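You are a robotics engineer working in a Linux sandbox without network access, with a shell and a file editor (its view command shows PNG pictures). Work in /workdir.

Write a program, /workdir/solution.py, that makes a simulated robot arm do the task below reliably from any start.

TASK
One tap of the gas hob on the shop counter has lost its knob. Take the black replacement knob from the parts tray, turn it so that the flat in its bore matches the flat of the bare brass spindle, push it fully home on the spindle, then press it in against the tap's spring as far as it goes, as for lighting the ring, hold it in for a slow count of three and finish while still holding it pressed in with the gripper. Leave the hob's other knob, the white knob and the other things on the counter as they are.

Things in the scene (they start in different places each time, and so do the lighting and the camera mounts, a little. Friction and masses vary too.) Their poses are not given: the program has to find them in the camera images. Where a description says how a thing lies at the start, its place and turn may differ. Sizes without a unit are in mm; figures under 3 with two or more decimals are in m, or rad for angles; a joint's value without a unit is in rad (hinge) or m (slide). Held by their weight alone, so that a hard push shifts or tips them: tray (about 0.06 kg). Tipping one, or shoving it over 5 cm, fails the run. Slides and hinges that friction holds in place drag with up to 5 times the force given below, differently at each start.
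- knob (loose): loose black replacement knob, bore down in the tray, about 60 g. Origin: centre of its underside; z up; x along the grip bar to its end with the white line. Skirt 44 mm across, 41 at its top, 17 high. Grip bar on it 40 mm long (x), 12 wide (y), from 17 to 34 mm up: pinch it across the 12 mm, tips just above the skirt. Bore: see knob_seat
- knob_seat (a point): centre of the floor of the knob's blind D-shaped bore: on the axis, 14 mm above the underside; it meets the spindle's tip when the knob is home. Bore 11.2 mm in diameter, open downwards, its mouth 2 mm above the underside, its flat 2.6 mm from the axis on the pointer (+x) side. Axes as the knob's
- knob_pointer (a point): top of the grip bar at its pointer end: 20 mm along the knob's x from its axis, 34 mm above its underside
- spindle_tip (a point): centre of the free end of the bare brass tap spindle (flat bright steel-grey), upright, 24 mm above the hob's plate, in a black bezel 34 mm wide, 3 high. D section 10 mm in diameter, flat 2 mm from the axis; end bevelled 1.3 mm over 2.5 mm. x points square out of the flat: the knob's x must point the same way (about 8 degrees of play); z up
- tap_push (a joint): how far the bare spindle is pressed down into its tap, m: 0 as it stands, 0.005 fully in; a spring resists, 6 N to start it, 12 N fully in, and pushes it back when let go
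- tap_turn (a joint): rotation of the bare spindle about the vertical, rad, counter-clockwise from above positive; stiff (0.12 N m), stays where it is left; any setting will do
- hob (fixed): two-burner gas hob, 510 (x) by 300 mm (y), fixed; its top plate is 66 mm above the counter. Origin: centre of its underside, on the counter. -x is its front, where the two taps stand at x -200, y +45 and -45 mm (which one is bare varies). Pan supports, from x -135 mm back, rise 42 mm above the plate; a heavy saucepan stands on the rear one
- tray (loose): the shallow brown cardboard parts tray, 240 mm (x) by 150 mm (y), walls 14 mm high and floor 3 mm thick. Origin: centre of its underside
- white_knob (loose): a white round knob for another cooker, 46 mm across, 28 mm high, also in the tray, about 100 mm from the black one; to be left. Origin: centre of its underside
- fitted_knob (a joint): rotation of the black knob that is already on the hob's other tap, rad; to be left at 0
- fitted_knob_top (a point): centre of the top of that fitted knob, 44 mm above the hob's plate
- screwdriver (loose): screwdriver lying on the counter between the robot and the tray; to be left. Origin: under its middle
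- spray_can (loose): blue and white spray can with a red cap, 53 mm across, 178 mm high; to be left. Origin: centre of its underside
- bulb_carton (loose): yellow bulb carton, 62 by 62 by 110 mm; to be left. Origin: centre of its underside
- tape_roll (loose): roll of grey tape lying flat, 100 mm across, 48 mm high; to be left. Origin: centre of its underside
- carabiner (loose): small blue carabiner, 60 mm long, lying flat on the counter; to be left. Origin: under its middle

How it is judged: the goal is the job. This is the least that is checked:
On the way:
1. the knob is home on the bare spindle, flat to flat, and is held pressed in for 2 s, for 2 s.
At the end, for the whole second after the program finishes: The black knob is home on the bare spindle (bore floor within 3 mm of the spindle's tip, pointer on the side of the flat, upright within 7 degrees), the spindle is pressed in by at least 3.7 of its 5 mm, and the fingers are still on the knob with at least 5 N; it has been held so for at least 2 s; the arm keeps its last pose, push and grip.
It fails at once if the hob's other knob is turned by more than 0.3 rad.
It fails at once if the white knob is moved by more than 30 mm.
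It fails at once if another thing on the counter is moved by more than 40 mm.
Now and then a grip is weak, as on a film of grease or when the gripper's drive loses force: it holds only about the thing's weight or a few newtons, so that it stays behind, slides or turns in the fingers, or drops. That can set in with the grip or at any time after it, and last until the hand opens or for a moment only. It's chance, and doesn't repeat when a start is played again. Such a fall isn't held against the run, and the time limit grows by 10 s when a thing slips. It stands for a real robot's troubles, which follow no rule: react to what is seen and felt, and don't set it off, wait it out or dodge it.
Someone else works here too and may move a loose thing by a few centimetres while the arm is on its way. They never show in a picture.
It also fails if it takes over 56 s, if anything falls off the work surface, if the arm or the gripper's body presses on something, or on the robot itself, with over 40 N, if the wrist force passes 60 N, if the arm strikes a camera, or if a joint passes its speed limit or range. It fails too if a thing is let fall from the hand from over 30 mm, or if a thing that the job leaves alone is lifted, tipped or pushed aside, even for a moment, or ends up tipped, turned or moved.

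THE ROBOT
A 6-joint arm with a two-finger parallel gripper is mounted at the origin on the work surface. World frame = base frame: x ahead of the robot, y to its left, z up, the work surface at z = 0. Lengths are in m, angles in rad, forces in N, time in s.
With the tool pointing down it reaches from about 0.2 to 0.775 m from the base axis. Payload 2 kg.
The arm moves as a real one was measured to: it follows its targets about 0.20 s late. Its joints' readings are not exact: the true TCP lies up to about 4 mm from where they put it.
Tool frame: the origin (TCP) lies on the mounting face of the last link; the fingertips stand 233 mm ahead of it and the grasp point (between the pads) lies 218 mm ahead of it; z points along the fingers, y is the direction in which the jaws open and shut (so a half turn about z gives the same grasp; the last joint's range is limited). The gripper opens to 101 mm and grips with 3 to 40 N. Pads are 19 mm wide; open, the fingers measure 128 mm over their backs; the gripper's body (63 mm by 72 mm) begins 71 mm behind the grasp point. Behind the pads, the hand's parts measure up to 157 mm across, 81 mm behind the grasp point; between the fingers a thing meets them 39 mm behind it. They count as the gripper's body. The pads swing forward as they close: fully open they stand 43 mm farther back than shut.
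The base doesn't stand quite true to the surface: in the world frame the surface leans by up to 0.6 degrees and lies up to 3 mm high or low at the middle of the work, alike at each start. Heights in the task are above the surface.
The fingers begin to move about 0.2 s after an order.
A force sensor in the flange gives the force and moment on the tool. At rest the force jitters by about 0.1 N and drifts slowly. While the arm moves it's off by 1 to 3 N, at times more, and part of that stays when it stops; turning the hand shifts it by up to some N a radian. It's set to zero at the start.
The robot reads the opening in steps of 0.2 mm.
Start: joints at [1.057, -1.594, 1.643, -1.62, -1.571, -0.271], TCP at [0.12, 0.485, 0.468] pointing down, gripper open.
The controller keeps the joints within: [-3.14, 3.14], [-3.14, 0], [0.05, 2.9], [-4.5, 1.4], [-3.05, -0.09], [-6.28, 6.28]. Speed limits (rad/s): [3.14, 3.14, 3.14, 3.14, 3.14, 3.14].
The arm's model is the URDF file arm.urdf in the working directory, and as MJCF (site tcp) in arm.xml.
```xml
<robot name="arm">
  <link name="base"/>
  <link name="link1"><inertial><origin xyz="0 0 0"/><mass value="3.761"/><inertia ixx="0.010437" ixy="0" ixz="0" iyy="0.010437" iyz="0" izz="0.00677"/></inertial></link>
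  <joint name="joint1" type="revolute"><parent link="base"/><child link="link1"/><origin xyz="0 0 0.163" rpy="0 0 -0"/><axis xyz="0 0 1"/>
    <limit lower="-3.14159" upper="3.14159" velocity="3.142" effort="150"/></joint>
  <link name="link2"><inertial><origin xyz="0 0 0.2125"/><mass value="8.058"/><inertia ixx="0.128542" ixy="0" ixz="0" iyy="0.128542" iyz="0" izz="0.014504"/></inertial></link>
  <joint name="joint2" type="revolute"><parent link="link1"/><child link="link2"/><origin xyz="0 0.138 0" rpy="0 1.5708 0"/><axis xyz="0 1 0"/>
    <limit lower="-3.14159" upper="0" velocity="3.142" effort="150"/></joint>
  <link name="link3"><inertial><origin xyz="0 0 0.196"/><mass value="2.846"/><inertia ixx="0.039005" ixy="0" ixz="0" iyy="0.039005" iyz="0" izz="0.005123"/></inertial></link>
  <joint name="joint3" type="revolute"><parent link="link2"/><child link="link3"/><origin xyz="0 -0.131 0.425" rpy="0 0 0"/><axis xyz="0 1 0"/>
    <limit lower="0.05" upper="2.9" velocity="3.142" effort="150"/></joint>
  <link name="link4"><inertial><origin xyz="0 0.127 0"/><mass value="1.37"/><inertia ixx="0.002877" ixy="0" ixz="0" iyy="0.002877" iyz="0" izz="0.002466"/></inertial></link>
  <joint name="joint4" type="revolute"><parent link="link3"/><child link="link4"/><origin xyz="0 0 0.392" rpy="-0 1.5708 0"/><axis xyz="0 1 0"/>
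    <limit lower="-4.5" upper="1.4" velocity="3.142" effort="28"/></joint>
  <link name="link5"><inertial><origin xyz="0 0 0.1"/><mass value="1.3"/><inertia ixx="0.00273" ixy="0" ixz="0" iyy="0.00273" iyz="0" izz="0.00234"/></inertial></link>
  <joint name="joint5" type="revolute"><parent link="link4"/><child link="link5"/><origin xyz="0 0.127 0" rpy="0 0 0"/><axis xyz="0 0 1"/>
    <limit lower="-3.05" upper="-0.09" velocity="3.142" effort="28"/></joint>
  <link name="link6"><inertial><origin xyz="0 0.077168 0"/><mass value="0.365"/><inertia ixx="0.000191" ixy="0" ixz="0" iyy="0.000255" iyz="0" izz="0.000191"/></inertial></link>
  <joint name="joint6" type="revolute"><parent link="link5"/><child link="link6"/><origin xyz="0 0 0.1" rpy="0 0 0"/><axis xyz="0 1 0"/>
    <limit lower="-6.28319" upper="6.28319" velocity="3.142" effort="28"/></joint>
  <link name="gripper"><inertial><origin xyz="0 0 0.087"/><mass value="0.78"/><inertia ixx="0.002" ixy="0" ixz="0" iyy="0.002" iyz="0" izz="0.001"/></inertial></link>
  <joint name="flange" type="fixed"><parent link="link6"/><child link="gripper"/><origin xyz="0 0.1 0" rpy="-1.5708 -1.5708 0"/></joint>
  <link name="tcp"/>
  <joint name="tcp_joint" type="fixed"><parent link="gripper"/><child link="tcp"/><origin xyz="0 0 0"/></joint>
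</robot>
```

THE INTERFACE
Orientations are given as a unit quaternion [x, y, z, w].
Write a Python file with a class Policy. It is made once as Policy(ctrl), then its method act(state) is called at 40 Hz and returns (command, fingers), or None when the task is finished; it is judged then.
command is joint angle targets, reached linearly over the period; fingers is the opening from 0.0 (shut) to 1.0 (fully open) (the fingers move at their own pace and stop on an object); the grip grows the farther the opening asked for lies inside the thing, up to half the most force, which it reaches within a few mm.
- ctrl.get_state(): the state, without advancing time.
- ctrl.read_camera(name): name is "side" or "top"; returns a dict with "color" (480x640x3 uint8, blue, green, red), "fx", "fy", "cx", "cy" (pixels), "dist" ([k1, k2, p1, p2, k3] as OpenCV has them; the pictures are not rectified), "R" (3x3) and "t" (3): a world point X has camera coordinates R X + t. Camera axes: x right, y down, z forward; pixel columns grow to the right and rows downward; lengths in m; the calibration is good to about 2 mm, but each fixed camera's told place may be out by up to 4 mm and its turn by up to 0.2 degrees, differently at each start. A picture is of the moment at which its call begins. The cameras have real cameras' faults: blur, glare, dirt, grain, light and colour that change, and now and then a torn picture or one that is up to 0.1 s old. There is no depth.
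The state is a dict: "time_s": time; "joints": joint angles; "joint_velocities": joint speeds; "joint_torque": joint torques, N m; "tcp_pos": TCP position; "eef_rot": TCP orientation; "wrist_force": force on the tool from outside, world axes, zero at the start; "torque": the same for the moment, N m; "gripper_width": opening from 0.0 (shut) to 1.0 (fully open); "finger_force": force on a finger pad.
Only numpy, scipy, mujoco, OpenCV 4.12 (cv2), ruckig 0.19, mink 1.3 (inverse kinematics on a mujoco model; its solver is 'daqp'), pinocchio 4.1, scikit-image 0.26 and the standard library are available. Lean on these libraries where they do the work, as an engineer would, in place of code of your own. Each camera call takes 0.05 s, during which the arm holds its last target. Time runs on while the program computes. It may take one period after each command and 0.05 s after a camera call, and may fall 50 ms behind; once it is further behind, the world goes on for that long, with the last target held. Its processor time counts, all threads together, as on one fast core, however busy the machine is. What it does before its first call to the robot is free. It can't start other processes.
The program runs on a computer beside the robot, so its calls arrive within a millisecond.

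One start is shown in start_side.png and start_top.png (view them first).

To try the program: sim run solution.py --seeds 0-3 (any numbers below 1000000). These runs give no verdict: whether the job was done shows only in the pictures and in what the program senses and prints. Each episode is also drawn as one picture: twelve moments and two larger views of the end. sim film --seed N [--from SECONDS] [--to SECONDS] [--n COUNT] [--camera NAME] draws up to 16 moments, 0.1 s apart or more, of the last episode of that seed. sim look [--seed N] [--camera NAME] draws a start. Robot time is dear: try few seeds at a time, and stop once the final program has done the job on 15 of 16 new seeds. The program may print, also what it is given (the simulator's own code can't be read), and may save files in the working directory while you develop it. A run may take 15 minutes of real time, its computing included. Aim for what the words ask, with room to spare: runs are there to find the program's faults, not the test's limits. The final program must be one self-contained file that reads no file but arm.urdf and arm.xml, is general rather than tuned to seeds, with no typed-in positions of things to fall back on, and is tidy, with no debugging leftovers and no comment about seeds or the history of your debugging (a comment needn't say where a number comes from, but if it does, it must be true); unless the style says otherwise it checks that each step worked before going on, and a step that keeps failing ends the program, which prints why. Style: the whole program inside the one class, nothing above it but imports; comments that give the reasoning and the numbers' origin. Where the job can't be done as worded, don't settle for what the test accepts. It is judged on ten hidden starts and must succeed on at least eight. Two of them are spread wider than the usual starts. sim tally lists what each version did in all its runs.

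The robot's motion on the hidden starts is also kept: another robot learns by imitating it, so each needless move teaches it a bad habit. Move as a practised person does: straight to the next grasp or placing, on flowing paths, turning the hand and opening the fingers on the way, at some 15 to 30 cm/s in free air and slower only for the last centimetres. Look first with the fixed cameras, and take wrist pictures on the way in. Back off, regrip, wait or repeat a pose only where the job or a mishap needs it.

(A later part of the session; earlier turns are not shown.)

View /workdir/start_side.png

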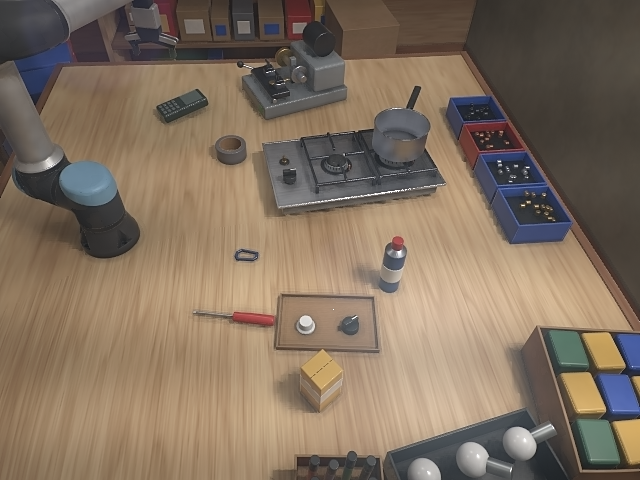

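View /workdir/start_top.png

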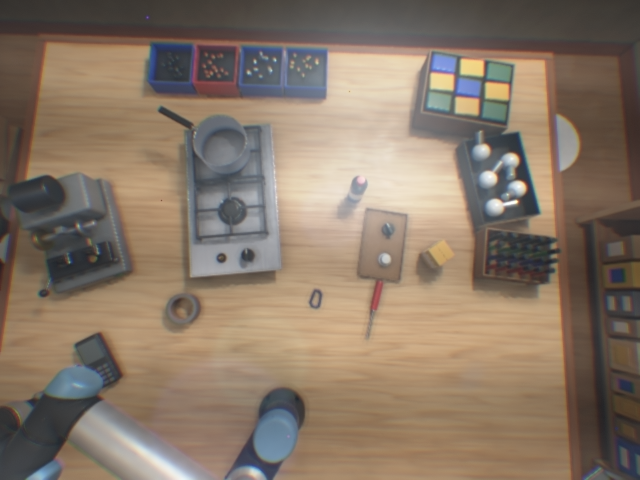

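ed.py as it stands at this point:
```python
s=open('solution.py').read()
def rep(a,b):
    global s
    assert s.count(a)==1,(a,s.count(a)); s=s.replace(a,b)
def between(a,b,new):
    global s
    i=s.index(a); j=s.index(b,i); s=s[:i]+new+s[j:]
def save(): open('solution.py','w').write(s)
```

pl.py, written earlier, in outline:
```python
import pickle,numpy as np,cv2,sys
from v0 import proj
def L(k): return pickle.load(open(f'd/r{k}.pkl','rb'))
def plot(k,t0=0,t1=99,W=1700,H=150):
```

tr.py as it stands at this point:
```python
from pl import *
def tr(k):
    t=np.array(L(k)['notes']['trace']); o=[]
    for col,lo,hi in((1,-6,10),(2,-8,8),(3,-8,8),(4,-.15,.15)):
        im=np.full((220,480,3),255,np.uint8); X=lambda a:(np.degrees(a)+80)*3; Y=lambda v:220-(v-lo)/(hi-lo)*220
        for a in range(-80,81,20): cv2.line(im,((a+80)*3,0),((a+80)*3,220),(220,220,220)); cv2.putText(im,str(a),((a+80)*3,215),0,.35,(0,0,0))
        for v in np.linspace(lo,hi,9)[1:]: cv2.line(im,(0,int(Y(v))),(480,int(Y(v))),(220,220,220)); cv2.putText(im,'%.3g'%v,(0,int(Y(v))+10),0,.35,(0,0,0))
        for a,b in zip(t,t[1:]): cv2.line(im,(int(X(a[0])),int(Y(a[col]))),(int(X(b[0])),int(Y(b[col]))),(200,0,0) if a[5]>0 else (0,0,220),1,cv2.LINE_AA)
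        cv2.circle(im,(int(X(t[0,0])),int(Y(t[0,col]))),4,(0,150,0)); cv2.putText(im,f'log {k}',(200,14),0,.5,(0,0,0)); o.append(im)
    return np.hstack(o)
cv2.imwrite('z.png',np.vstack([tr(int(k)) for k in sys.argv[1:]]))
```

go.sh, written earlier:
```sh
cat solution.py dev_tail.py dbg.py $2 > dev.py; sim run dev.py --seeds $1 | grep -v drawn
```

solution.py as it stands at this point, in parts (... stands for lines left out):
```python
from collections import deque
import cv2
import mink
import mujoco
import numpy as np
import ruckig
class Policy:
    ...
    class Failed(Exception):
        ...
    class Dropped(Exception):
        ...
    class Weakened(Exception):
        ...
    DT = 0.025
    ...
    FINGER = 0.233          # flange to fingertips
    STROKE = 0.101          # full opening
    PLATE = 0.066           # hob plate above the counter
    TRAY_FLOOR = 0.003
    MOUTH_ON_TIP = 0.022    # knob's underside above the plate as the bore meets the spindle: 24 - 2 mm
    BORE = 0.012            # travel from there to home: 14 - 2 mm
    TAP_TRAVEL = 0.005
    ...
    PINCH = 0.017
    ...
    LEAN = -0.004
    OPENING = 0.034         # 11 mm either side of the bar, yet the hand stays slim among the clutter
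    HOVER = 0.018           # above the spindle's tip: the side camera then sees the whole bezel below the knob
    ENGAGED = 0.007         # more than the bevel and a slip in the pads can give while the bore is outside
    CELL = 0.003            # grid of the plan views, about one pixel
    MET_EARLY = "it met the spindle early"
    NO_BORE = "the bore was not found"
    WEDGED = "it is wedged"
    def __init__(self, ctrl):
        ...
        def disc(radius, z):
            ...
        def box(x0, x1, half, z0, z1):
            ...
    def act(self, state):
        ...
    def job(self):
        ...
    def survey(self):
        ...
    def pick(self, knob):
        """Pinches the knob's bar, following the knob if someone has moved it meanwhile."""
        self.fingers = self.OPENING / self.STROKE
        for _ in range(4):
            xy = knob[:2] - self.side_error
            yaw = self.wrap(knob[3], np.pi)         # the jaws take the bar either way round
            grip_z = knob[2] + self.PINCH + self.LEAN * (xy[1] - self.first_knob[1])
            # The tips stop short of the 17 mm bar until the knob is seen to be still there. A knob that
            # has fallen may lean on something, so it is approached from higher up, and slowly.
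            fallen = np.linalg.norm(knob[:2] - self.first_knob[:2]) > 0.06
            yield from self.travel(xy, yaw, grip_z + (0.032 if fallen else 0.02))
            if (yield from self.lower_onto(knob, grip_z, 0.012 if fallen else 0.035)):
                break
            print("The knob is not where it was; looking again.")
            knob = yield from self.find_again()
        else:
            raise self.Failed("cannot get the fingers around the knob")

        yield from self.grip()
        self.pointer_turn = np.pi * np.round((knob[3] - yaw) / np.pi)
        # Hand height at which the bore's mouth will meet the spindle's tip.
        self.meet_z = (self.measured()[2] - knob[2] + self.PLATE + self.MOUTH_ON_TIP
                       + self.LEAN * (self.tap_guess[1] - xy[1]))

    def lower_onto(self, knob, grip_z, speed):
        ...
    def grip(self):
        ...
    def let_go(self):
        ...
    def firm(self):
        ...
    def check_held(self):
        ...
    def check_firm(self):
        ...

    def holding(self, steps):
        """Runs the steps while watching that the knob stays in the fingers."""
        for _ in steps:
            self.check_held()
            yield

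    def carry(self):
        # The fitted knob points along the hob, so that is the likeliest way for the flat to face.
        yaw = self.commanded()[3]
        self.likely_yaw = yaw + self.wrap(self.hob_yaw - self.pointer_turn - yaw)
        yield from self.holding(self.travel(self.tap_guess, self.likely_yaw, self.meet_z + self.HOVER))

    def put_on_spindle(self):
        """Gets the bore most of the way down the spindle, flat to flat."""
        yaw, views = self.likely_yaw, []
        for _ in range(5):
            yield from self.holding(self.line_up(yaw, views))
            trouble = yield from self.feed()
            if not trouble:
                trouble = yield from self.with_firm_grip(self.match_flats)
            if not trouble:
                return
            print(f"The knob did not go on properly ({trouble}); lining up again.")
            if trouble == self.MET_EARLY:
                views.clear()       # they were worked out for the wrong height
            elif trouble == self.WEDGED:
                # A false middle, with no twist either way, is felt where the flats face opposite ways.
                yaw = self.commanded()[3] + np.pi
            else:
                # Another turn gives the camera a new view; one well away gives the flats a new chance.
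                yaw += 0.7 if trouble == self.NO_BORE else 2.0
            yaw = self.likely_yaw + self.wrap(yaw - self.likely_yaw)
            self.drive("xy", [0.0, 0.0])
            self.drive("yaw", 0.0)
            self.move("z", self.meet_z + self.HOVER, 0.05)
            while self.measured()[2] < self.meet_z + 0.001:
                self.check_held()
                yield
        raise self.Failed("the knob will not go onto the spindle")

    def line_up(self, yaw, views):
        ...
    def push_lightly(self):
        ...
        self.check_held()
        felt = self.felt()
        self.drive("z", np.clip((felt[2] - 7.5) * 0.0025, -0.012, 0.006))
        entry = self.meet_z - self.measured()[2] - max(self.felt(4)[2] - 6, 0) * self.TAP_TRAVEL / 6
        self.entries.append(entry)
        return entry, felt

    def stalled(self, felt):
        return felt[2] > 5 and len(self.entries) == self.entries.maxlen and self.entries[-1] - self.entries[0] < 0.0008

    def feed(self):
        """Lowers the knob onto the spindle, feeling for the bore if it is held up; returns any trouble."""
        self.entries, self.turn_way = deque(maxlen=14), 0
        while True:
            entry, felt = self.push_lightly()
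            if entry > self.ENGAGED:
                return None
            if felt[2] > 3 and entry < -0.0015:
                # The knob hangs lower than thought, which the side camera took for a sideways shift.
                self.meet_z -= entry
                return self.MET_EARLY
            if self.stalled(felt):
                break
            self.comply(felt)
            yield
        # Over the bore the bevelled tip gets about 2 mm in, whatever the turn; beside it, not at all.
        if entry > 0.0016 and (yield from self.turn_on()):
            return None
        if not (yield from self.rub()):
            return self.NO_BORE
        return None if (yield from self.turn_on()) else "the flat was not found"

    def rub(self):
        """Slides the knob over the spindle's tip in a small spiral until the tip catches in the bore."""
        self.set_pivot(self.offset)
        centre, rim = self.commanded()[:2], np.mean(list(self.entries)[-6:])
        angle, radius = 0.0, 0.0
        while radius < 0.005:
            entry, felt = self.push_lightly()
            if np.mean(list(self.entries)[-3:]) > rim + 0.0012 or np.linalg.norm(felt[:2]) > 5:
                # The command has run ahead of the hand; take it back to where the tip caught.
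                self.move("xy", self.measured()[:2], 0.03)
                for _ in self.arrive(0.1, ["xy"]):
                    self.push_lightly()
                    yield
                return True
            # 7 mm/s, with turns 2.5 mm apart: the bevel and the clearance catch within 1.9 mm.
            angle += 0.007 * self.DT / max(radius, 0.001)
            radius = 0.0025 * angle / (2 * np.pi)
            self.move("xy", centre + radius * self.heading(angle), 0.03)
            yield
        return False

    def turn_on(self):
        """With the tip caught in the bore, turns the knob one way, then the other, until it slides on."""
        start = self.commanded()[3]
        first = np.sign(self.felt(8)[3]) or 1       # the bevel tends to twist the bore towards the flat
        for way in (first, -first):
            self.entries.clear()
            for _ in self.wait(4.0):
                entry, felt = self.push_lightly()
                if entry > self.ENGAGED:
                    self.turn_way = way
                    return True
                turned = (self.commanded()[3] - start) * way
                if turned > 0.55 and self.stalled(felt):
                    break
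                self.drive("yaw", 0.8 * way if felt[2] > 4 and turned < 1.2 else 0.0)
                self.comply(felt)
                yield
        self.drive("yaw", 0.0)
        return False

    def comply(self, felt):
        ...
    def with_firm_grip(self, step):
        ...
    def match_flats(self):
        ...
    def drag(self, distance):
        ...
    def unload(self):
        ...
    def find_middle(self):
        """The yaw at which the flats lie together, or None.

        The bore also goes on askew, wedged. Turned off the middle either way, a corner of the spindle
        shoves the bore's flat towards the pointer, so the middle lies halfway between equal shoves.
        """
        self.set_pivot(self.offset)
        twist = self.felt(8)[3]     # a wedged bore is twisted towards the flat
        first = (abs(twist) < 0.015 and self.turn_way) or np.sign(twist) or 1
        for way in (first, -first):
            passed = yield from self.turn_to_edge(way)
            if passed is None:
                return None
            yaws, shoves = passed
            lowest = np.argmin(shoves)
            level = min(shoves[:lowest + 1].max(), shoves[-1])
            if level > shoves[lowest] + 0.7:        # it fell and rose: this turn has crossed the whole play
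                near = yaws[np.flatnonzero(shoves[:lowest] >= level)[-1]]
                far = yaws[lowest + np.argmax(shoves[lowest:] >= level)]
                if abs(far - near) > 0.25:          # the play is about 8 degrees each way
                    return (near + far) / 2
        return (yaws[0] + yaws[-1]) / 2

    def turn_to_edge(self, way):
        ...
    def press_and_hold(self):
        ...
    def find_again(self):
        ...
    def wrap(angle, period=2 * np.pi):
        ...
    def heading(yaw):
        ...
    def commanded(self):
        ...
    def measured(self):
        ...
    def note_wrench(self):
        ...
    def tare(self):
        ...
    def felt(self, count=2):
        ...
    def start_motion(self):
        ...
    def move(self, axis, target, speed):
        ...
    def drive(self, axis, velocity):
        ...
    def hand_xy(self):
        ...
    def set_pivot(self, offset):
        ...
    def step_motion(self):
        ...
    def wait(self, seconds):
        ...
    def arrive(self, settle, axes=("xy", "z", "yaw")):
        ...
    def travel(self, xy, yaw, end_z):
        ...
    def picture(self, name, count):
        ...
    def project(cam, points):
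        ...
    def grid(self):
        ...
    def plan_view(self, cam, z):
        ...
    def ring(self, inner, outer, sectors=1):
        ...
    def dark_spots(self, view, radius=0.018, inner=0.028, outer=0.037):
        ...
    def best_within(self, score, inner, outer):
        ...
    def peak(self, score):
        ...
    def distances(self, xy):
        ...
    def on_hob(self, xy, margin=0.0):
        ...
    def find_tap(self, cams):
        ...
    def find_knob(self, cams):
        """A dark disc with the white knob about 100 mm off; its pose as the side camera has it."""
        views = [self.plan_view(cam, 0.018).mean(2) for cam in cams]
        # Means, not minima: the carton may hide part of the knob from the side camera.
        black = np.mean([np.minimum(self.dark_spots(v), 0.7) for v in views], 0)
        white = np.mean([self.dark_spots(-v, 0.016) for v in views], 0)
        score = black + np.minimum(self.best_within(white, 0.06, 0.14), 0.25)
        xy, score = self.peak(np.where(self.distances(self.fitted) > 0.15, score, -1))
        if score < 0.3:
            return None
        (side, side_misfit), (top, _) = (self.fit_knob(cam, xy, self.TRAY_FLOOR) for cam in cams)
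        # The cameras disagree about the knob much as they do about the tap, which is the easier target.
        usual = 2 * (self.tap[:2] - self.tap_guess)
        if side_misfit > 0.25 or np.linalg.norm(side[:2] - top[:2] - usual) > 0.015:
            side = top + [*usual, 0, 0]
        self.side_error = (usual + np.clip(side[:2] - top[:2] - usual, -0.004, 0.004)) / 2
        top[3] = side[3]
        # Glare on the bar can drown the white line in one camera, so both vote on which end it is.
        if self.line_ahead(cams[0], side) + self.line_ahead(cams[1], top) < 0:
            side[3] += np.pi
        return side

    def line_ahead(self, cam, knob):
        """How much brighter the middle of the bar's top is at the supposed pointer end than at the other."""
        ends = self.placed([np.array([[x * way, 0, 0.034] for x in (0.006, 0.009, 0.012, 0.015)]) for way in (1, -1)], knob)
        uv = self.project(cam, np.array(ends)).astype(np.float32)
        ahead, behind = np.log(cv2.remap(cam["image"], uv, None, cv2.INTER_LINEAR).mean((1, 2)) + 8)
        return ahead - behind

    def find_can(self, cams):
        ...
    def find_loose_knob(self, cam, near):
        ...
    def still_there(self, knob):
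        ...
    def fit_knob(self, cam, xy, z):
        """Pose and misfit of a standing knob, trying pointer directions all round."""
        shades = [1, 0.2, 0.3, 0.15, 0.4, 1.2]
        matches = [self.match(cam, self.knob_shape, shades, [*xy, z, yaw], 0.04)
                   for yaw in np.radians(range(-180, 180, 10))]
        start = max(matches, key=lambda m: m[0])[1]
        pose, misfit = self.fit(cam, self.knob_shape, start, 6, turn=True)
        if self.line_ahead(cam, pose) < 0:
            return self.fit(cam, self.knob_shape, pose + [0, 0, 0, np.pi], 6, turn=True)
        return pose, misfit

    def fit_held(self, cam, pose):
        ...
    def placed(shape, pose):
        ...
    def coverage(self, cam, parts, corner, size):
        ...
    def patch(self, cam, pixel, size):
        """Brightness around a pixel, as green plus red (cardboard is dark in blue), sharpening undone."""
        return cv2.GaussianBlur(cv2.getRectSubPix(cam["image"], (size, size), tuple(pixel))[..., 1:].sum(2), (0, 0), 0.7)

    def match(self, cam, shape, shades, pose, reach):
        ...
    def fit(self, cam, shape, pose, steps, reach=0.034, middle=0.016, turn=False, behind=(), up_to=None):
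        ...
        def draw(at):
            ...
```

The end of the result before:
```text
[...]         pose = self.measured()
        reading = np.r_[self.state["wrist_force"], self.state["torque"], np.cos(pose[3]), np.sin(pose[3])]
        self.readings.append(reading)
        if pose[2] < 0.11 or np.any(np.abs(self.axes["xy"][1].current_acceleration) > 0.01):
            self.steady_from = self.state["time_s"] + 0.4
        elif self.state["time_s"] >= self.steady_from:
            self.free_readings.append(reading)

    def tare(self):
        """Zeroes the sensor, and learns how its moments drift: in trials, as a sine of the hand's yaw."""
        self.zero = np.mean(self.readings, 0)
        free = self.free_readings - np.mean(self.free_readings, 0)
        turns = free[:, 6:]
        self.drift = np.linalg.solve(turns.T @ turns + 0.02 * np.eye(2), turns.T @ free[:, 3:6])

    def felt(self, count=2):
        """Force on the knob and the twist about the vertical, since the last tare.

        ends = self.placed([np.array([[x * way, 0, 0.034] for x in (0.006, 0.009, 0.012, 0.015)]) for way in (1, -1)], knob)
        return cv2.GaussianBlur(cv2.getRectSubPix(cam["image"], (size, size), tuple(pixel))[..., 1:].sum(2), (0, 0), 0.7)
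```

```bash
cd /workdir; python - <<'E'
from ed import *
rep("            yaw = self.likely_yaw + self.wrap(yaw - self.likely_yaw)\n","            yaw = self.wrap(yaw)        # leaves the last joint room to turn either way\n")
rep("# Over the bore the bevelled tip gets about 2 mm in, whatever the turn; beside it, not at all.","# Caught in the bore's mouth the bevelled tip is some 2 mm in; on the rim it reads about 0.5 mm.")
rep("""            entry, felt = self.push_lightly()
            if np.mean(list""","""            _, felt = self.push_lightly()
            if np.mean(list""")
rep("""        ends = self.placed([np.array([[x * way, 0, 0.034] for x in (0.006, 0.009, 0.012, 0.015)]) for way in (1, -1)], knob)
""","""        line = np.array([[x, 0, 0.034] for x in (0.006, 0.009, 0.012, 0.015)])
        ends = self.placed([line, line * [-1, 1, 1]], knob)
""")
rep("""        return cv2.GaussianBlur(cv2.getRectSubPix(cam["image"], (size, size), tuple(pixel))[..., 1:].sum(2), (0, 0), 0.7)
""","""        patch = cv2.getRectSubPix(cam["image"], (size, size), tuple(pixel))
        return cv2.GaussianBlur(patch[..., 1:].sum(2), (0, 0), 0.7)
""")
rep("""    def stalled(self, felt):
""","""    def stalled(self, felt):
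        \"\"\"Pushing, with next to no headway over the last third of a second.\"\"\"
""")
rep("""    def carry(self):
""","""    def carry(self):
        \"\"\"Takes the knob to just above the spindle, turning it on the way.\"\"\"
""")
rep('''        """Pinches the knob's bar,''','''        """Pinches the knob's bar,''')
rep("""        self.pointer_turn = np.pi""","""        # The pointer faces along the hand's x, or half a turn from it.
        self.pointer_turn = np.pi""")
rep("""        self.side_error = (usual""","""        # Half the disagreement is put down to the side camera.
        self.side_error = (usual""")
rep("""        shades = [1, 0.2""","""        # Typical brightness of the background and of each part.
        shades = [1, 0.2""")
save()
E
cat > f_weak.py <<'E'

P2=Policy
class Policy(P2):
    def act(s,st):
        for T in (12.3,21.0):
            if st['time_s']>T and not hasattr(s,f'w{T}'):
                st=dict(st,finger_force=4.)
                if s.fingers>0: setattr(s,f'w{T}',1)
        return super().act(st)
E
sh go.sh 7 f_weak.py; sed -n '560,$p' solution.py; python - <<'E'
from pl import *
g=L(62)['log']; t=g[:,0]; v=np.linalg.norm(np.diff(g[:,5:8],axis=0),axis=1)/np.diff(t)
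print([(round(float(a),1),int(b*1e3)) for a,b in zip(t[::6],v[::6]) if a<12])
E
```

```text
seed 7: ran (20.02 s, 0.42 s of it while the program computed)
  peaks (forces smoothed over 0.04 s; joint_speed as a share of its limit): {'wrist_N': 18.15, 'joint_speed': 0.28}
  printed:
    held t 9.0 [ 1.4 -4.7] 0.06
    match t 10.7-13.0 d 2.8 slide 0.6 None
    The grip has weakened; taking a fresh hold.
    END depth 17.4 F 17.6 grip 20 yaw-hob -14 moved [0.4 0.6]
    The knob is home on the spindle and held pressed in.
    log 62
1 run

    def felt(self, count=2):
        """Force on the knob and the twist about the vertical, since the last tare.

        Sideways force is taken from the moments: with the long lever of the hand they are far steadier
        than the force channels.
        """
        change = np.mean(list(self.readings)[-count:], 0) - self.zero
        moment = change[3:6] - change[6:] @ self.drift
        lever = self.FINGER + 0.012     # flange to the middle of the bore
        return np.array([-moment[1] / lever, moment[0] / lever, change[2], moment[2]])

    def start_motion(self):
        self.arm.update(np.array(self.state["joints"]))
        pose = self.measured()
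        for name, value in (("xy", pose[:2]), ("z", pose[2:3]), ("yaw", pose[3:])):
            self.axes[name][1].current_position = value.tolist()
            self.move(name, value, 0.1)

    def move(self, axis, target, speed):
        plan = self.axes[axis][1]
        way = np.abs(np.atleast_1d(target) - plan.current_position) + 1e-9
        plan.control_interface = ruckig.ControlInterface.Position
        plan.target_position, plan.target_velocity = np.atleast_1d(target).tolist(), [0.0] * len(way)
        plan.max_velocity = (speed * np.maximum(way / np.linalg.norm(way), 0.3)).tolist()
        self.time_left[axis] = np.inf

    def drive(self, axis, velocity):
        plan = self.axes[axis][1]
        plan.control_interface = ruckig.ControlInterface.Velocity
        plan.target_velocity = np.atleast_1d(velocity).astype(float).tolist()
        self.time_left[axis] = np.inf

    def hand_xy(self):
        """Where the hand must be so that turning leaves the pivot in place."""
        pose = self.commanded()
        return pose[:2] - self.offset * (self.heading(pose[3]) - self.heading(self.pivot_yaw))

    def set_pivot(self, offset):
        """From now on the hand turns about the point this far along the bar: the knob's axis."""
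        self.axes["xy"][1].current_position = self.hand_xy().tolist()
        self.offset, self.pivot_yaw = offset, self.commanded()[3]

    def step_motion(self):
        for name, (generator, plan, out) in self.axes.items():
            generator.update(plan, out)
            out.pass_to_input(plan)
            self.time_left[name] = max(out.trajectory.duration - out.time, 0.0)
        z, yaw = self.commanded()[2:]
        x, y = self.hand_xy()
        down = mink.SO3.from_z_radians(yaw) @ mink.SO3.from_x_radians(np.pi)
        self.ik_task.set_target(mink.SE3.from_rotation_and_translation(down, np.array([x, y, z + self.FINGER])))
        for _ in range(2):
            velocity = mink.solve_ik(self.arm, [self.ik_task], self.DT, "daqp", 1e-6, limits=self.ik_limits)
            self.arm.integrate_inplace(velocity, self.DT)
        return self.arm.q

    def wait(self, seconds):
        until = self.state["time_s"] + seconds
        while self.state["time_s"] < until:
            yield

    def arrive(self, settle, axes=("xy", "z", "yaw")):
        while any(self.time_left[axis] > 0 for axis in axes):
            yield
        yield from self.wait(settle)

    def travel(self, xy, yaw, end_z):
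        """Up, across and down in one curve; returns once the way down has begun."""
        here = self.commanded()
        way = xy - here[:2]
        length = np.linalg.norm(way)
        to_can = self.can - here[:2]
        can_gap = np.linalg.norm(to_can - way * np.clip(to_can @ way / (length ** 2 + 1e-9), 0, 1))
        # Heights at which a knob below the fingertips clears by 2 cm the 178 mm can, or else the 110 mm
        # of the fitted knob, the pan supports and the carton.
        clear_z = 0.218 if can_gap < 0.11 else 0.15
        if here[2] < clear_z:
            self.move("z", clear_z, 0.25)
            # Away from the hob the rest of the climb can be made on the way.
            while self.commanded()[2] < clear_z - (0.01 if self.on_hob(here[:2], 0.06) else 0.08):
                yield
        self.move("xy", xy, 0.3)
        self.move("yaw", yaw, np.clip(abs(yaw - here[3]) / (length / 0.3 + 0.1), 0.1, 1.5))
        # The descent passes the clear height 0.35 s before the end, with about 2 cm left to go.
        while max(self.time_left["xy"], self.time_left["yaw"]) > 0.35 + max(here[2] - clear_z, 0) / 0.15:
            yield
        self.move("z", end_z, 0.15)

    # ------------------------------------------------------------------ vision: finding things

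    def picture(self, name, count):
        """The median of several frames, which removes grain and a torn or stale frame."""
        frames = [self.ctrl.read_camera(name) for _ in range(count)]
        image = np.sort([f["color"] for f in frames], 0)[count // 2]
        return dict(frames[0], name=name, image=image.astype(np.float32))

    @staticmethod
    def project(cam, points):
        p = points @ cam["R"].T + cam["t"]
        x, y = p[..., 0] / p[..., 2], p[..., 1] / p[..., 2]
        k1, k2, p1, p2, k3 = cam["dist"]
        r2 = x * x + y * y
        radial = 1 + r2 * (k1 + r2 * (k2 + r2 * k3))
        u = x * radial + 2 * p1 * x * y + p2 * (r2 + 2 * x * x)
        v = y * radial + 2 * p2 * x * y + p1 * (r2 + 2 * y * y)
        return np.stack([u * cam["fx"] + cam["cx"], v * cam["fy"] + cam["cy"]], -1)

    def grid(self):
        return np.stack(np.meshgrid(self.xs, self.ys, indexing="ij"), -1)

    def plan_view(self, cam, z):
        """The picture laid on the plane at height z, as logarithms so that contrasts ignore the lighting."""
        uv = self.project(cam, np.insert(self.grid(), 2, z, -1)).astype(np.float32)
        return np.log(cv2.remap(cam["image"], uv, None, cv2.INTER_LINEAR, borderMode=cv2.BORDER_REPLICATE) + 8)

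    def ring(self, inner, outer, sectors=1):
        """Averaging kernels for the sectors of a ring."""
        a = np.arange(-int(outer / self.CELL), int(outer / self.CELL) + 1) * self.CELL
        radius = np.hypot(a[:, None], a[None])
        sector = np.floor(np.arctan2(a[:, None], a[None]) / (2 * np.pi) * sectors) % sectors
        masks = [((radius >= inner) & (radius < outer) & (sector == k)).astype(np.float32) for k in range(sectors)]
        return [m / m.sum() for m in masks]

    def dark_spots(self, view, radius=0.018, inner=0.028, outer=0.037):
        """How much darker a disc is than even the dimmest sectors around it; the default fits a knob."""
        around = np.sort([cv2.filter2D(view, -1, k) for k in self.ring(inner, outer, 8)], 0)
        score = around[:3].mean(0) - cv2.filter2D(view, -1, self.ring(0, radius)[0])
        # Widened by a cell, as the two cameras disagree by about that.
        return (score + cv2.dilate(score, np.ones((3, 3)))) / 2

    def best_within(self, score, inner, outer):
        return cv2.dilate(score, (self.ring(inner, outer)[0] > 0).astype(np.uint8))

    def peak(self, score):
        i, j = np.unravel_index(np.argmax(score), score.shape)
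        return np.array([self.xs[i], self.ys[j]]), score[i, j]

    def distances(self, xy):
        return np.linalg.norm(self.grid() - xy, axis=-1)

    def on_hob(self, xy, margin=0.0):
        """The 510 by 300 mm plate has its taps 55 mm behind the middle of its front edge."""
        from_taps = xy - (self.tap_guess + self.fitted) / 2
        along, across = from_taps @ self.heading(self.hob_yaw), from_taps @ self.heading(self.hob_yaw + np.pi / 2)
        return (abs(along - 0.2) < 0.255 + margin) & (abs(across) < 0.15 + margin)

    def find_tap(self, cams):
        """Locates the taps: a dark bezel with a brass middle, 90 mm from the fitted knob."""
        bezel, fitted = [], []
        for cam in cams:
            view = self.plan_view(cam, self.PLATE + 0.004)
            yellow = view[..., 2] - view[..., 0]
            middle, plate = (cv2.filter2D(yellow, -1, self.ring(*r)[0]) for r in ((0, 0.008), (0.021, 0.030)))
            bezel.append(self.dark_spots(view.mean(2), 0.015, 0.021, 0.030) + np.clip(middle - plate, -0.3, 0.3))
            fitted.append(self.dark_spots(self.plan_view(cam, self.PLATE + 0.025).mean(2)))
        # Only what really is at that height falls on the same cell in both views.
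        bezel, fitted = np.minimum(*bezel), np.minimum(*fitted)
        xy, score = self.peak(bezel + 0.5 * np.minimum(self.best_within(fitted, 0.082, 0.098), 0.4))
        if score < 0.35:
            return False
        self.fitted = self.peak(np.where(abs(self.distances(xy) - 0.09) < 0.01, fitted, -1))[0]
        starts = [self.match(cam, self.tap_shape, [1, 0.3, 0.7, 0.7], [*xy, self.PLATE, 0], 0.022)[1] for cam in cams]
        self.tap, from_top = (self.fit(cam, self.tap_shape, s, 5, 0.026, 0.005)[0] for cam, s in zip(cams, starts))
        # The two cameras' errors are independent, so their mean is the best guess for the arm.
        self.tap_guess = (self.tap[:2] + from_top[:2]) / 2
        across = (self.fitted - self.tap_guess) * np.sign(self.fitted[1] - self.tap_guess[1])
        self.hob_yaw = np.arctan2(-across[0], across[1])
        return True

    def find_knob(self, cams):
        """A dark disc with the white knob about 100 mm off; its pose as the side camera has it."""
        views = [self.plan_view(cam, 0.018).mean(2) for cam in cams]
        # Means, not minima: the carton may hide part of the knob from the side camera.
        black = np.mean([np.minimum(self.dark_spots(v), 0.7) for v in views], 0)
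        white = np.mean([self.dark_spots(-v, 0.016) for v in views], 0)
        score = black + np.minimum(self.best_within(white, 0.06, 0.14), 0.25)
        xy, score = self.peak(np.where(self.distances(self.fitted) > 0.15, score, -1))
        if score < 0.3:
            return None
        (side, side_misfit), (top, _) = (self.fit_knob(cam, xy, self.TRAY_FLOOR) for cam in cams)
        # The cameras disagree about the knob much as they do about the tap, which is the easier target.
        usual = 2 * (self.tap[:2] - self.tap_guess)
        if side_misfit > 0.25 or np.linalg.norm(side[:2] - top[:2] - usual) > 0.015:
            side = top + [*usual, 0, 0]
        # Half the disagreement is put down to the side camera.
        self.side_error = (usual + np.clip(side[:2] - top[:2] - usual, -0.004, 0.004)) / 2
        top[3] = side[3]
        # Glare on the bar can drown the white line in one camera, so both vote on which end it is.
        if self.line_ahead(cams[0], side) + self.line_ahead(cams[1], top) < 0:
            side[3] += np.pi
        return side

    def line_ahead(self, cam, knob):
        """How much brighter the middle of the bar's top is at the supposed pointer end than at the other."""
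        line = np.array([[x, 0, 0.034] for x in (0.006, 0.009, 0.012, 0.015)])
        ends = self.placed([line, line * [-1, 1, 1]], knob)
        uv = self.project(cam, np.array(ends)).astype(np.float32)
        ahead, behind = np.log(cv2.remap(cam["image"], uv, None, cv2.INTER_LINEAR).mean((1, 2)) + 8)
        return ahead - behind

    def find_can(self, cams):
        """The can's cap is the only red thing at its height."""
        views = [self.plan_view(cam, 0.17) for cam in cams]
        return self.peak(np.minimum(*[cv2.blur(v[..., 2] - v[..., 1], (5, 5)) for v in views]))[0]

    def find_loose_knob(self, cam, near):
        """The knob after a move or a fall, on the counter or the hob; None unless it is seen upright."""
        found = []
        for z, here in ((self.TRAY_FLOOR, ~self.on_hob(self.grid())), (self.PLATE, self.on_hob(self.grid()))):
            now, before = (self.dark_spots(self.plan_view(c, z + 0.015).mean(2)) for c in (cam, self.first_picture))
            # What was dark from the start is something else, except at the knob's own first place.
            score = now - np.maximum(before, 0) * (self.distances(self.first_knob[:2]) > 0.04)
            xy, score = self.peak(np.where(here & (self.distances(near) < 0.14), score, -1))
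            found.append((score, xy, z))
        for score, xy, z in sorted(found, key=lambda f: -f[0]):
            if score > 0.15:
                knob, misfit = self.fit_knob(cam, xy, z)
                if misfit < 0.2:        # in trials upright knobs gave up to 0.16, one on its side 0.23
                    return knob
        return None

    def still_there(self, knob):
        """Compares the foot of the skirt, which the hand hides last, with the picture it was found in."""
        then, now = (self.fit(cam, self.knob_shape[:1], knob, 3, 0.034, 0.004, up_to=0.012)
                     for cam in (self.knob_picture, self.picture("side", 1)))
        return np.linalg.norm(now[0][:2] - then[0][:2]) < 0.004 and now[1] < then[1] + 0.25

    # ------------------------------------------------------------------ vision: fitting shapes

    def fit_knob(self, cam, xy, z):
        """Pose and misfit of a standing knob, trying pointer directions all round."""
        # Typical brightness of the background and of each part.
        shades = [1, 0.2, 0.3, 0.15, 0.4, 1.2]
        matches = [self.match(cam, self.knob_shape, shades, [*xy, z, yaw], 0.04)
                   for yaw in np.radians(range(-180, 180, 10))]
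        start = max(matches, key=lambda m: m[0])[1]
        pose, misfit = self.fit(cam, self.knob_shape, start, 6, turn=True)
        if self.line_ahead(cam, pose) < 0:
            return self.fit(cam, self.knob_shape, pose + [0, 0, 0, np.pi], 6, turn=True)
        return pose, misfit

    def fit_held(self, cam, pose):
        """Pose and misfit of the held knob, from its skirt below the fingers, with the taps behind it."""
        behind = self.placed(self.tap_shape, self.tap)
        if self.fitted[1] > self.tap[1]:
            behind += self.placed(self.knob_shape[:1], [*self.fitted, self.PLATE + 0.01, 0])
        for _ in range(3):
            pose, misfit = self.fit(cam, self.knob_shape[:3], pose, 3, 0.034, 0.004, behind=behind, up_to=0.017)
        return pose, misfit

    @staticmethod
    def placed(shape, pose):
        c, s = np.cos(pose[3]), np.sin(pose[3])
        return [part @ np.array([[c, s, 0], [-s, c, 0], [0, 0, 1]]) + pose[:3] for part in shape]

    def coverage(self, cam, parts, corner, size):
        """Share of each pixel of a patch taken by the background and by each part."""
        fine = 6
        uv = np.round(((self.project(cam, np.vstack(parts)) - corner + 0.5) * fine - 0.5) * 16).astype(np.int32)
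        labels = np.zeros((size * fine, size * fine), np.uint8)
        for k, part in enumerate(np.split(uv, np.cumsum([len(p) for p in parts])[:-1])):
            cv2.fillConvexPoly(labels, cv2.convexHull(part), k + 1, shift=4)
        layers = [cv2.resize(cv2.compare(labels, k, cv2.CMP_EQ), (size, size), interpolation=cv2.INTER_AREA)
                  for k in range(len(parts) + 1)]
        blur = {"side": 0.7, "top": 1.3}[cam["name"]]       # pixels; the top camera is the softer one
        return cv2.GaussianBlur(np.dstack(layers).astype(np.float32) / 255, (0, 0), blur).reshape(size * size, -1)

    def patch(self, cam, pixel, size):
        """Brightness around a pixel, as green plus red (cardboard is dark in blue), sharpening undone."""
        patch = cv2.getRectSubPix(cam["image"], (size, size), tuple(pixel))
        return cv2.GaussianBlur(patch[..., 1:].sum(2), (0, 0), 0.7)

    def match(self, cam, shape, shades, pose, reach):
        """Slides a drawing of the shape, in typical shades, over the picture; the best score and its pose."""
        pose, slack = np.array(pose, float), 6
        centre = pose[:3] + [0, 0, reach / 3]
        half = int(reach * cam["fx"] / (cam["R"] @ centre + cam["t"])[2])
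        size = 2 * half + 1
        pixel = np.round(self.project(cam, centre))
        drawing = self.coverage(cam, self.placed(shape, pose), pixel - half, size) @ np.float32(shades)
        scores = cv2.matchTemplate(self.patch(cam, pixel, size + 2 * slack), drawing.reshape(size, size),
                                   cv2.TM_CCOEFF_NORMED)
        _, score, _, best = cv2.minMaxLoc(scores)
        per_mm = self.project(cam, centre + np.eye(3)[:2] / 1000) - self.project(cam, centre)
        pose[:2] += np.linalg.solve(per_mm.T, np.subtract(best, slack)) / 1000
        return score, pose

    def fit(self, cam, shape, pose, steps, reach=0.034, middle=0.016, turn=False, behind=(), up_to=None):
        """Shifts (and turns) a drawing of the shape until it matches the picture, to a fraction of a pixel.

        The patch compared spans `reach` around the axis at height `middle`, cut off above height `up_to`.
        Each part's shade is solved for, so the lighting does not matter. Returns the pose and the misfit:
        the share of the patch's variance left unexplained.
        """
        pose = np.array(pose, float)
        centre = pose[:3] + [0, 0, middle]
        half = int(reach * cam["fx"] / (cam["R"] @ centre + cam["t"])[2]) + 2
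        size = 2 * half + 1
        pixel = np.round(self.project(cam, centre))
        seen = self.patch(cam, pixel, size).ravel().astype(float)
        ramp = np.mgrid[-half:half + 1, -half:half + 1].reshape(2, -1).T / half
        window = 1.0 * (np.hypot(*ramp.T) <= 1)
        if up_to is not None:
            window *= pixel[1] + ramp[:, 0] * half > self.project(cam, pose[:3] + [0, 0, up_to])[1]

        def draw(at):
            return self.coverage(cam, [*behind, *self.placed(shape, at)], pixel - half, size)

        nudges = np.diag([0.0008, 0.0008, 0, 0.07])[[0, 1, 3] if turn else [0, 1]]
        weight = window
        for step in range(steps + 1):
            cover = draw(pose)
            ground = cover[:, :1]
            # Extra terms: a gradient of the background, and glare that eats into the outline all round.
            basis = np.c_[cover, ground * ramp, ground * (1 - ground)]
            for _ in range(2):
                weighted = basis * weight[:, None]
                solve = np.linalg.solve(weighted.T @ basis + 1e-3 * np.eye(basis.shape[1]), weighted.T)
                shade = solve @ seen
                rest = seen - basis @ shade
                # Shadows and clutter in the background count less.
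                contrast = abs(shade[0] - shade[1 + len(behind)])
                weight = window / (1 + (ground[:, 0] * rest / (0.2 * contrast + 1)) ** 2)
            if step < steps:
                # Gauss-Newton step, leaving out what a change of shades could explain.
                slopes = np.array([(draw(pose + n) - draw(pose - n)) @ shade[:cover.shape[1]] / 2 for n in nudges]).T
                slopes -= basis @ (solve @ slopes)
                root = np.sqrt(weight)
                pose += np.clip(np.linalg.lstsq(slopes * root[:, None], rest * root, rcond=None)[0], -5, 5) @ nudges
        spread = window @ (seen - np.average(seen, weights=window)) ** 2
        return pose, window @ rest ** 2 / (spread + 1e-9)
[(0.0, 0), (0.9, 5), (1.0, 63), (1.2, 167), (1.3, 257), (1.5, 290), (1.6, 297), (1.8, 299), (1.9, 299), (2.1, 298), (2.2, 298), (2.4, 298), (2.5, 299), (2.7, 298), (2.8, 299), (3.0, 299), (3.1, 300), (3.3, 300), (3.4, 302), (3.6, 316), (3.7, 327), (3.9, 293), (4.0, 217), (4.2, 160), (4.4, 111), (4.5, 133), (4.7, 143), (4.9, 76), (5.0, 26), (5.2, 20), (5.3, 30), (5.5, 34), (5.6, 34), (5.8, 18), (5.9, 4), (6.1, 3), (6.2, 0), (6.4, 7), (6.5, 72), (6.7, 164), (6.8, 225), (7.0, 218), (7.1, 206), (7.3, 255), (7.4, 288), (7.6, 297), (7.7, 299), (7.9, 299), (8.0, 293), (8.2, 241), (8.3, 151), (8.5, 96), (8.6, 63), (8.8, 20), (8.9, 4), (9.2, 1), (9.4, 27), (9.5, 36), (9.7, 31), (9.8, 17), (10.0, 13), (10.1, 12), (10.3, 11), (10.4, 12), (10.6, 11), (10.7, 11), (10.9, 0), (11.0, 0), (11.2, 0), (11.3, 0), (11.5, 0), (11.6, 1), (11.8, 1), (11.9, 2)]
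```

```bash
cd /workdir; python tr.py 62 25 29 33 32 59 60 61
```

View /workdir/z.png

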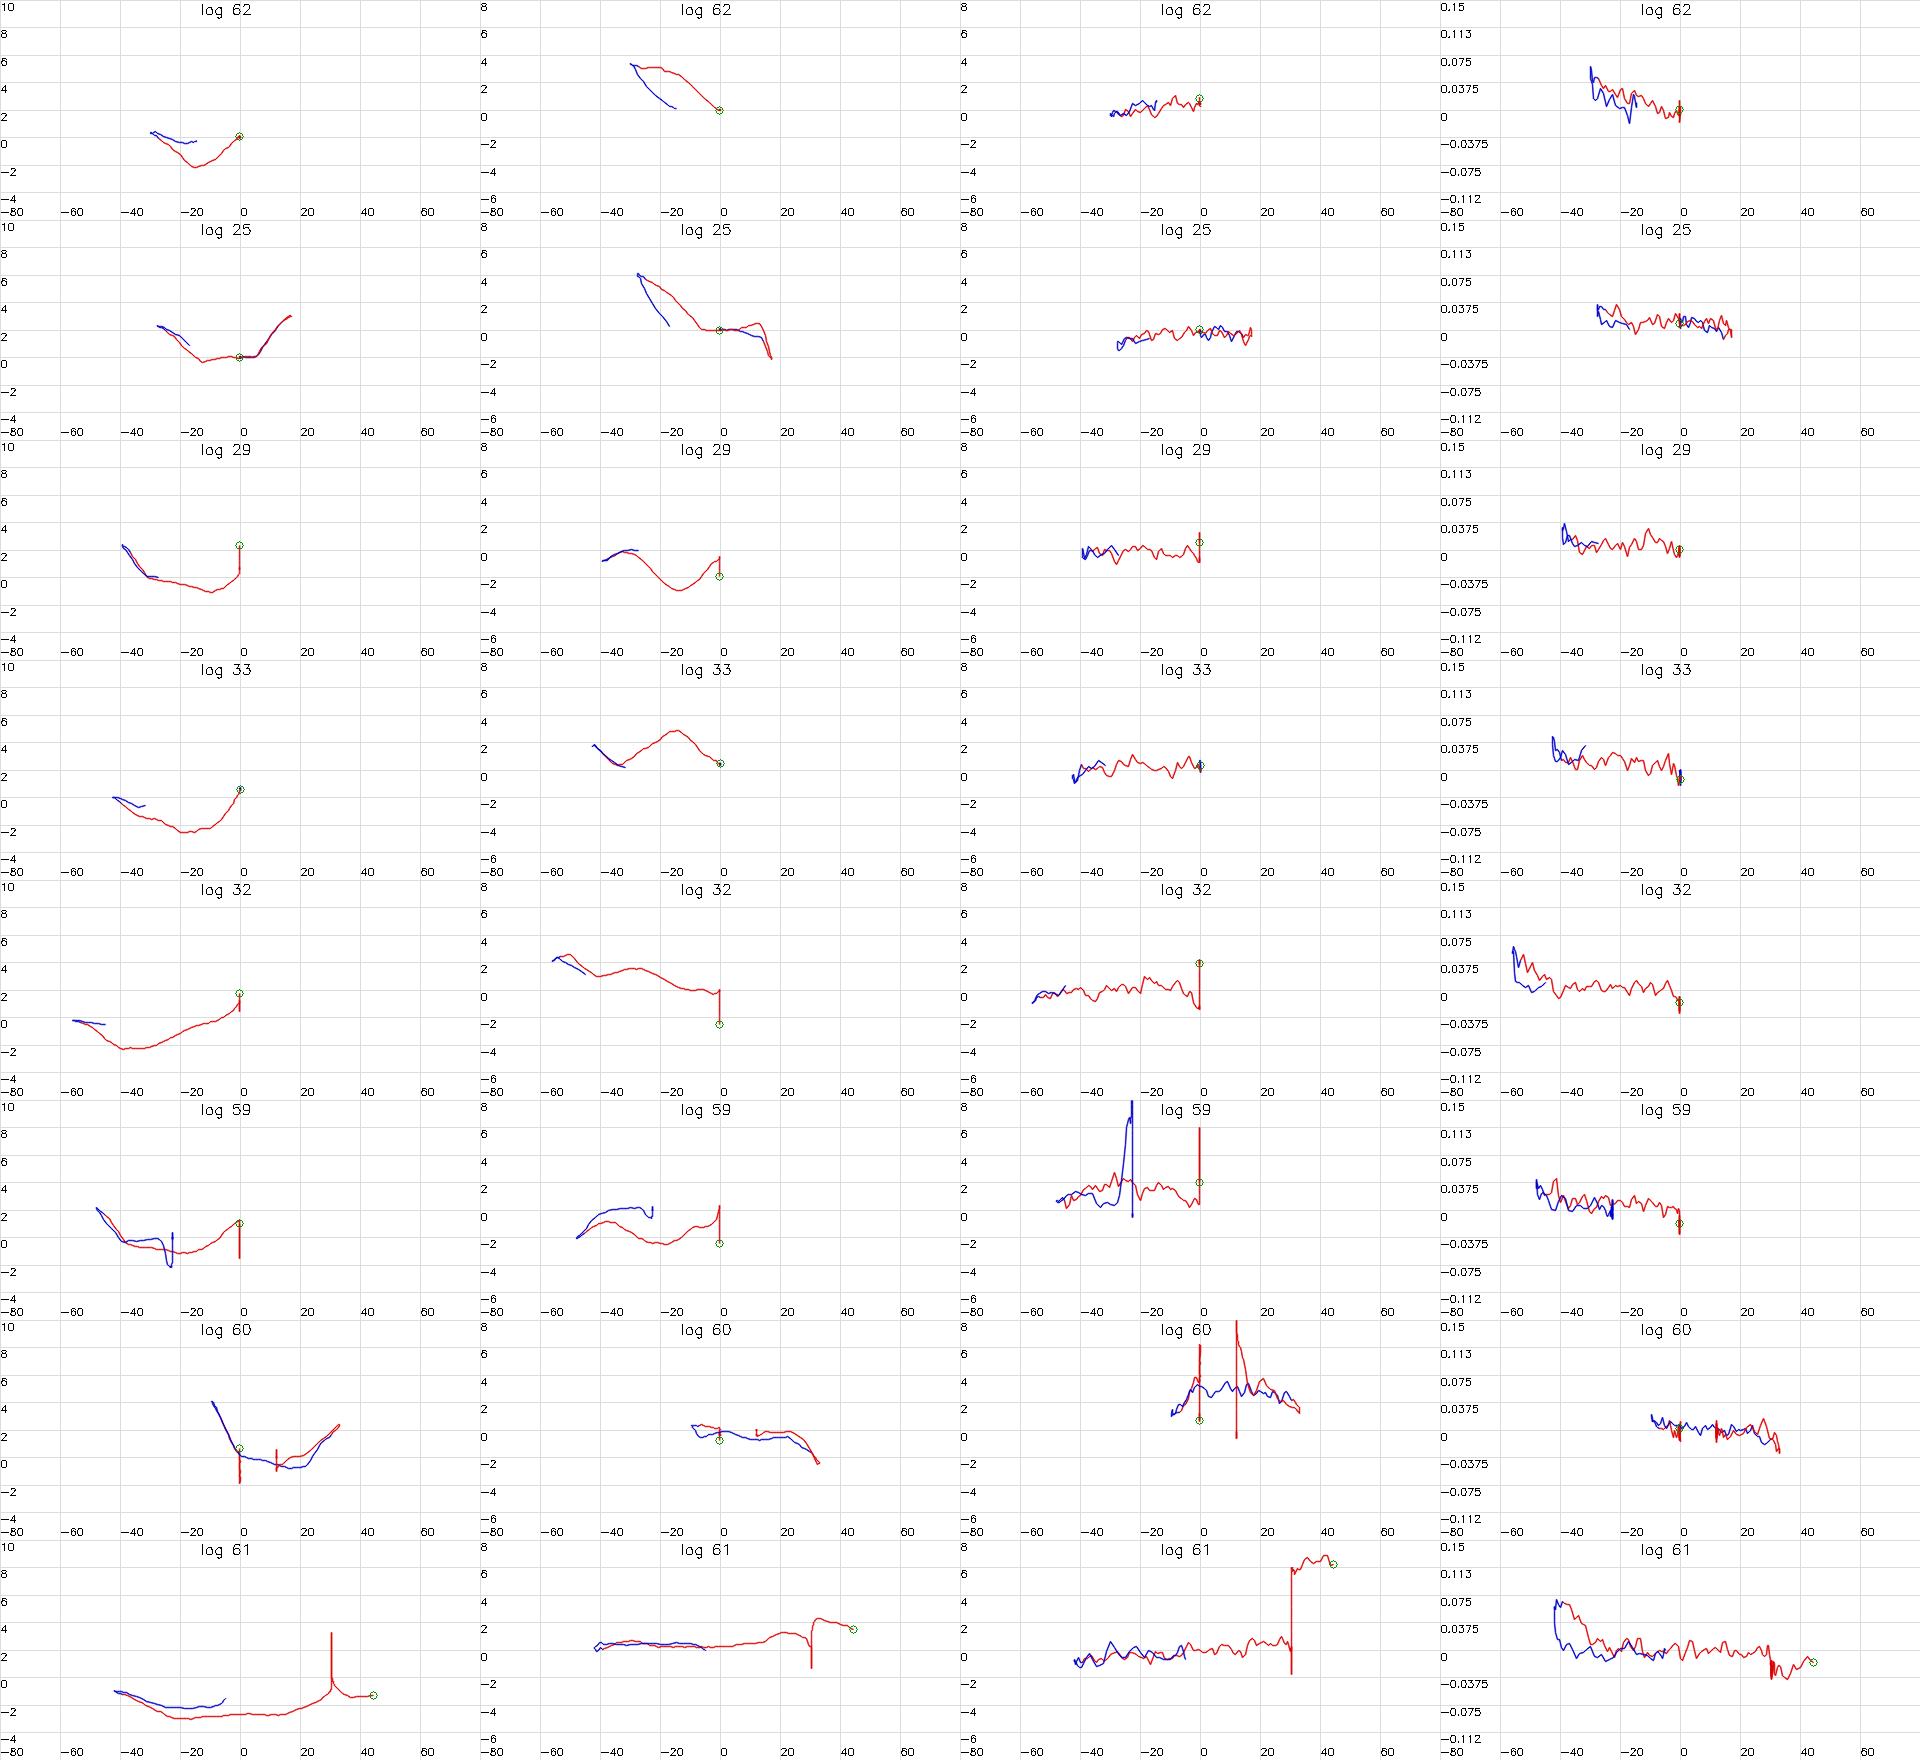

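```bash
cd /workdir; python - <<'E'
from ed import *
rep('''        for way in (first, -first):
            passed =''','''        # The play is about 8 degrees each way. The first turn must span far more to count alone, because
        # until the pivot is learnt the bore's round wall can fake a falling shove.
        for way, least_span in ((first, 0.65), (-first, 0.25)):
            passed =''')
rep("if abs(far - near) > 0.25:          # the play is about 8 degrees each way","if abs(far - near) > least_span:")
rep("# it fell and rose: this turn has crossed the whole play","# it fell and rose again")
save()
E
sh go.sh 7;sh go.sh 12; sim run solution.py --seeds 100-115 | grep -v drawn
```

```text
seed 7: ran (21.46 s, 0.46 s of it while the program computed)
  peaks (forces smoothed over 0.04 s; joint_speed as a share of its limit): {'wrist_N': 18.45, 'joint_speed': 0.28}
  printed:
    held t 9.0 [ 1.5 -4.8] 0.06
    match t 10.7-15.6 d 3.5 slide -0.1 None
    END depth 17.3 F 17.6 grip 20 yaw-hob -7 moved [0.3 0.4]
    The knob is home on the spindle and held pressed in.
    log 63
1 run
seed 12: ran (21.34 s, 0.47 s of it while the program computed)
  peaks (forces smoothed over 0.04 s; joint_speed as a share of its limit): {'wrist_N': 18.69, 'joint_speed': 0.33}
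  printed:
    held t 8.7 [ 1.8 -1.4] 0.04
    match t 10.4-15.5 d 3.8 slide -0.2 None
    END depth 17.3 F 17.4 grip 20 yaw-hob -19 moved [0.3 1.4]
    The knob is home on the spindle and held pressed in.
    log 64
1 run
seed 100: ran (21.56 s, 0.48 s of it while the program computed)
  peaks (forces smoothed over 0.04 s; joint_speed as a share of its limit): {'wrist_N': 16.64, 'joint_speed': 0.32}
  printed:
    The knob is home on the spindle and held pressed in.
seed 101: ran (20.72 s, 0.47 s of it while the program computed)
  peaks (forces smoothed over 0.04 s; joint_speed as a share of its limit): {'wrist_N': 19.02, 'joint_speed': 0.31}
  printed:
    The knob is home on the spindle and held pressed in.
seed 102: ran (21.12 s, 0.49 s of it while the program computed)
  peaks (forces smoothed over 0.04 s; joint_speed as a share of its limit): {'wrist_N': 18.91, 'joint_speed': 0.28}
  printed:
    The knob is home on the spindle and held pressed in.
seed 103: ran (21.97 s, 0.47 s of it while the program computed)
  peaks (forces smoothed over 0.04 s; joint_speed as a share of its limit): {'wrist_N': 18.93, 'joint_speed': 0.36}
  printed:
    The knob is home on the spindle and held pressed in.
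seed 104: ran (22.02 s, 0.45 s of it while the program computed)
  peaks (forces smoothed over 0.04 s; joint_speed as a share of its limit): {'wrist_N': 18.82, 'joint_speed': 0.28}
  printed:
    The knob is home on the spindle and held pressed in.
seed 105: ran (22.36 s, 0.48 s of it while the program computed)
  peaks (forces smoothed over 0.04 s; joint_speed as a share of its limit): {'wrist_N': 18.73, 'joint_speed': 0.28}
  printed:
    The knob is home on the spindle and held pressed in.
seed 106: ran (20.73 s, 0.46 s of it while the program computed)
  peaks (forces smoothed over 0.04 s; joint_speed as a share of its limit): {'wrist_N': 17.93, 'joint_speed': 0.38}
  printed:
    The knob is home on the spindle and held pressed in.
seed 107: ran (22.52 s, 0.47 s of it while the program computed)
  peaks (forces smoothed over 0.04 s; joint_speed as a share of its limit): {'wrist_N': 18.84, 'joint_speed': 0.43}
  printed:
    The knob is home on the spindle and held pressed in.
seed 108: ran (21.07 s, 0.49 s of it while the program computed)
  peaks (forces smoothed over 0.04 s; joint_speed as a share of its limit): {'wrist_N': 17.96, 'joint_speed': 0.35}
  printed:
    The knob is home on the spindle and held pressed in.
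seed 109: ran (23.32 s, 0.47 s of it while the program computed)
  peaks (forces smoothed over 0.04 s; joint_speed as a share of its limit): {'wrist_N': 18.27, 'joint_speed': 0.31}
  printed:
    The knob is home on the spindle and held pressed in.
seed 110: ran (21.86 s, 0.46 s of it while the program computed)
  peaks (forces smoothed over 0.04 s; joint_speed as a share of its limit): {'wrist_N': 17.77, 'joint_speed': 0.29}
  printed:
    The knob is home on the spindle and held pressed in.
seed 111: ran (20.68 s, 0.46 s of it while the program computed)
  peaks (forces smoothed over 0.04 s; joint_speed as a share of its limit): {'wrist_N': 18.86, 'joint_speed': 0.35}
  printed:
    The knob is home on the spindle and held pressed in.
seed 112: ran (22.44 s, 0.47 s of it while the program computed)
  peaks (forces smoothed over 0.04 s; joint_speed as a share of its limit): {'wrist_N': 18.52, 'joint_speed': 0.33}
  printed:
    The knob is home on the spindle and held pressed in.
seed 113: ran (20.17 s, 0.45 s of it while the program computed)
  peaks (forces smoothed over 0.04 s; joint_speed as a share of its limit): {'wrist_N': 18.71, 'joint_speed': 0.28}
  printed:
    The knob is home on the spindle and held pressed in.
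seed 114: stopped at 5.92 s: the force at the wrist passed 60 N (5.92 s, 0.47 s of it while the program computed)
  peaks (forces smoothed over 0.04 s; joint_speed as a share of its limit): {'wrist_N': 61.1, 'joint_speed': 0.3}
  printed:
    The knob is not where it was; looking again.
seed 115: ran (21.81 s, 0.48 s of it while the program computed)
  peaks (forces smoothed over 0.04 s; joint_speed as a share of its limit): {'wrist_N': 18.29, 'joint_speed': 0.34}
  printed:
    The knob is home on the spindle and held pressed in.
16 run
```

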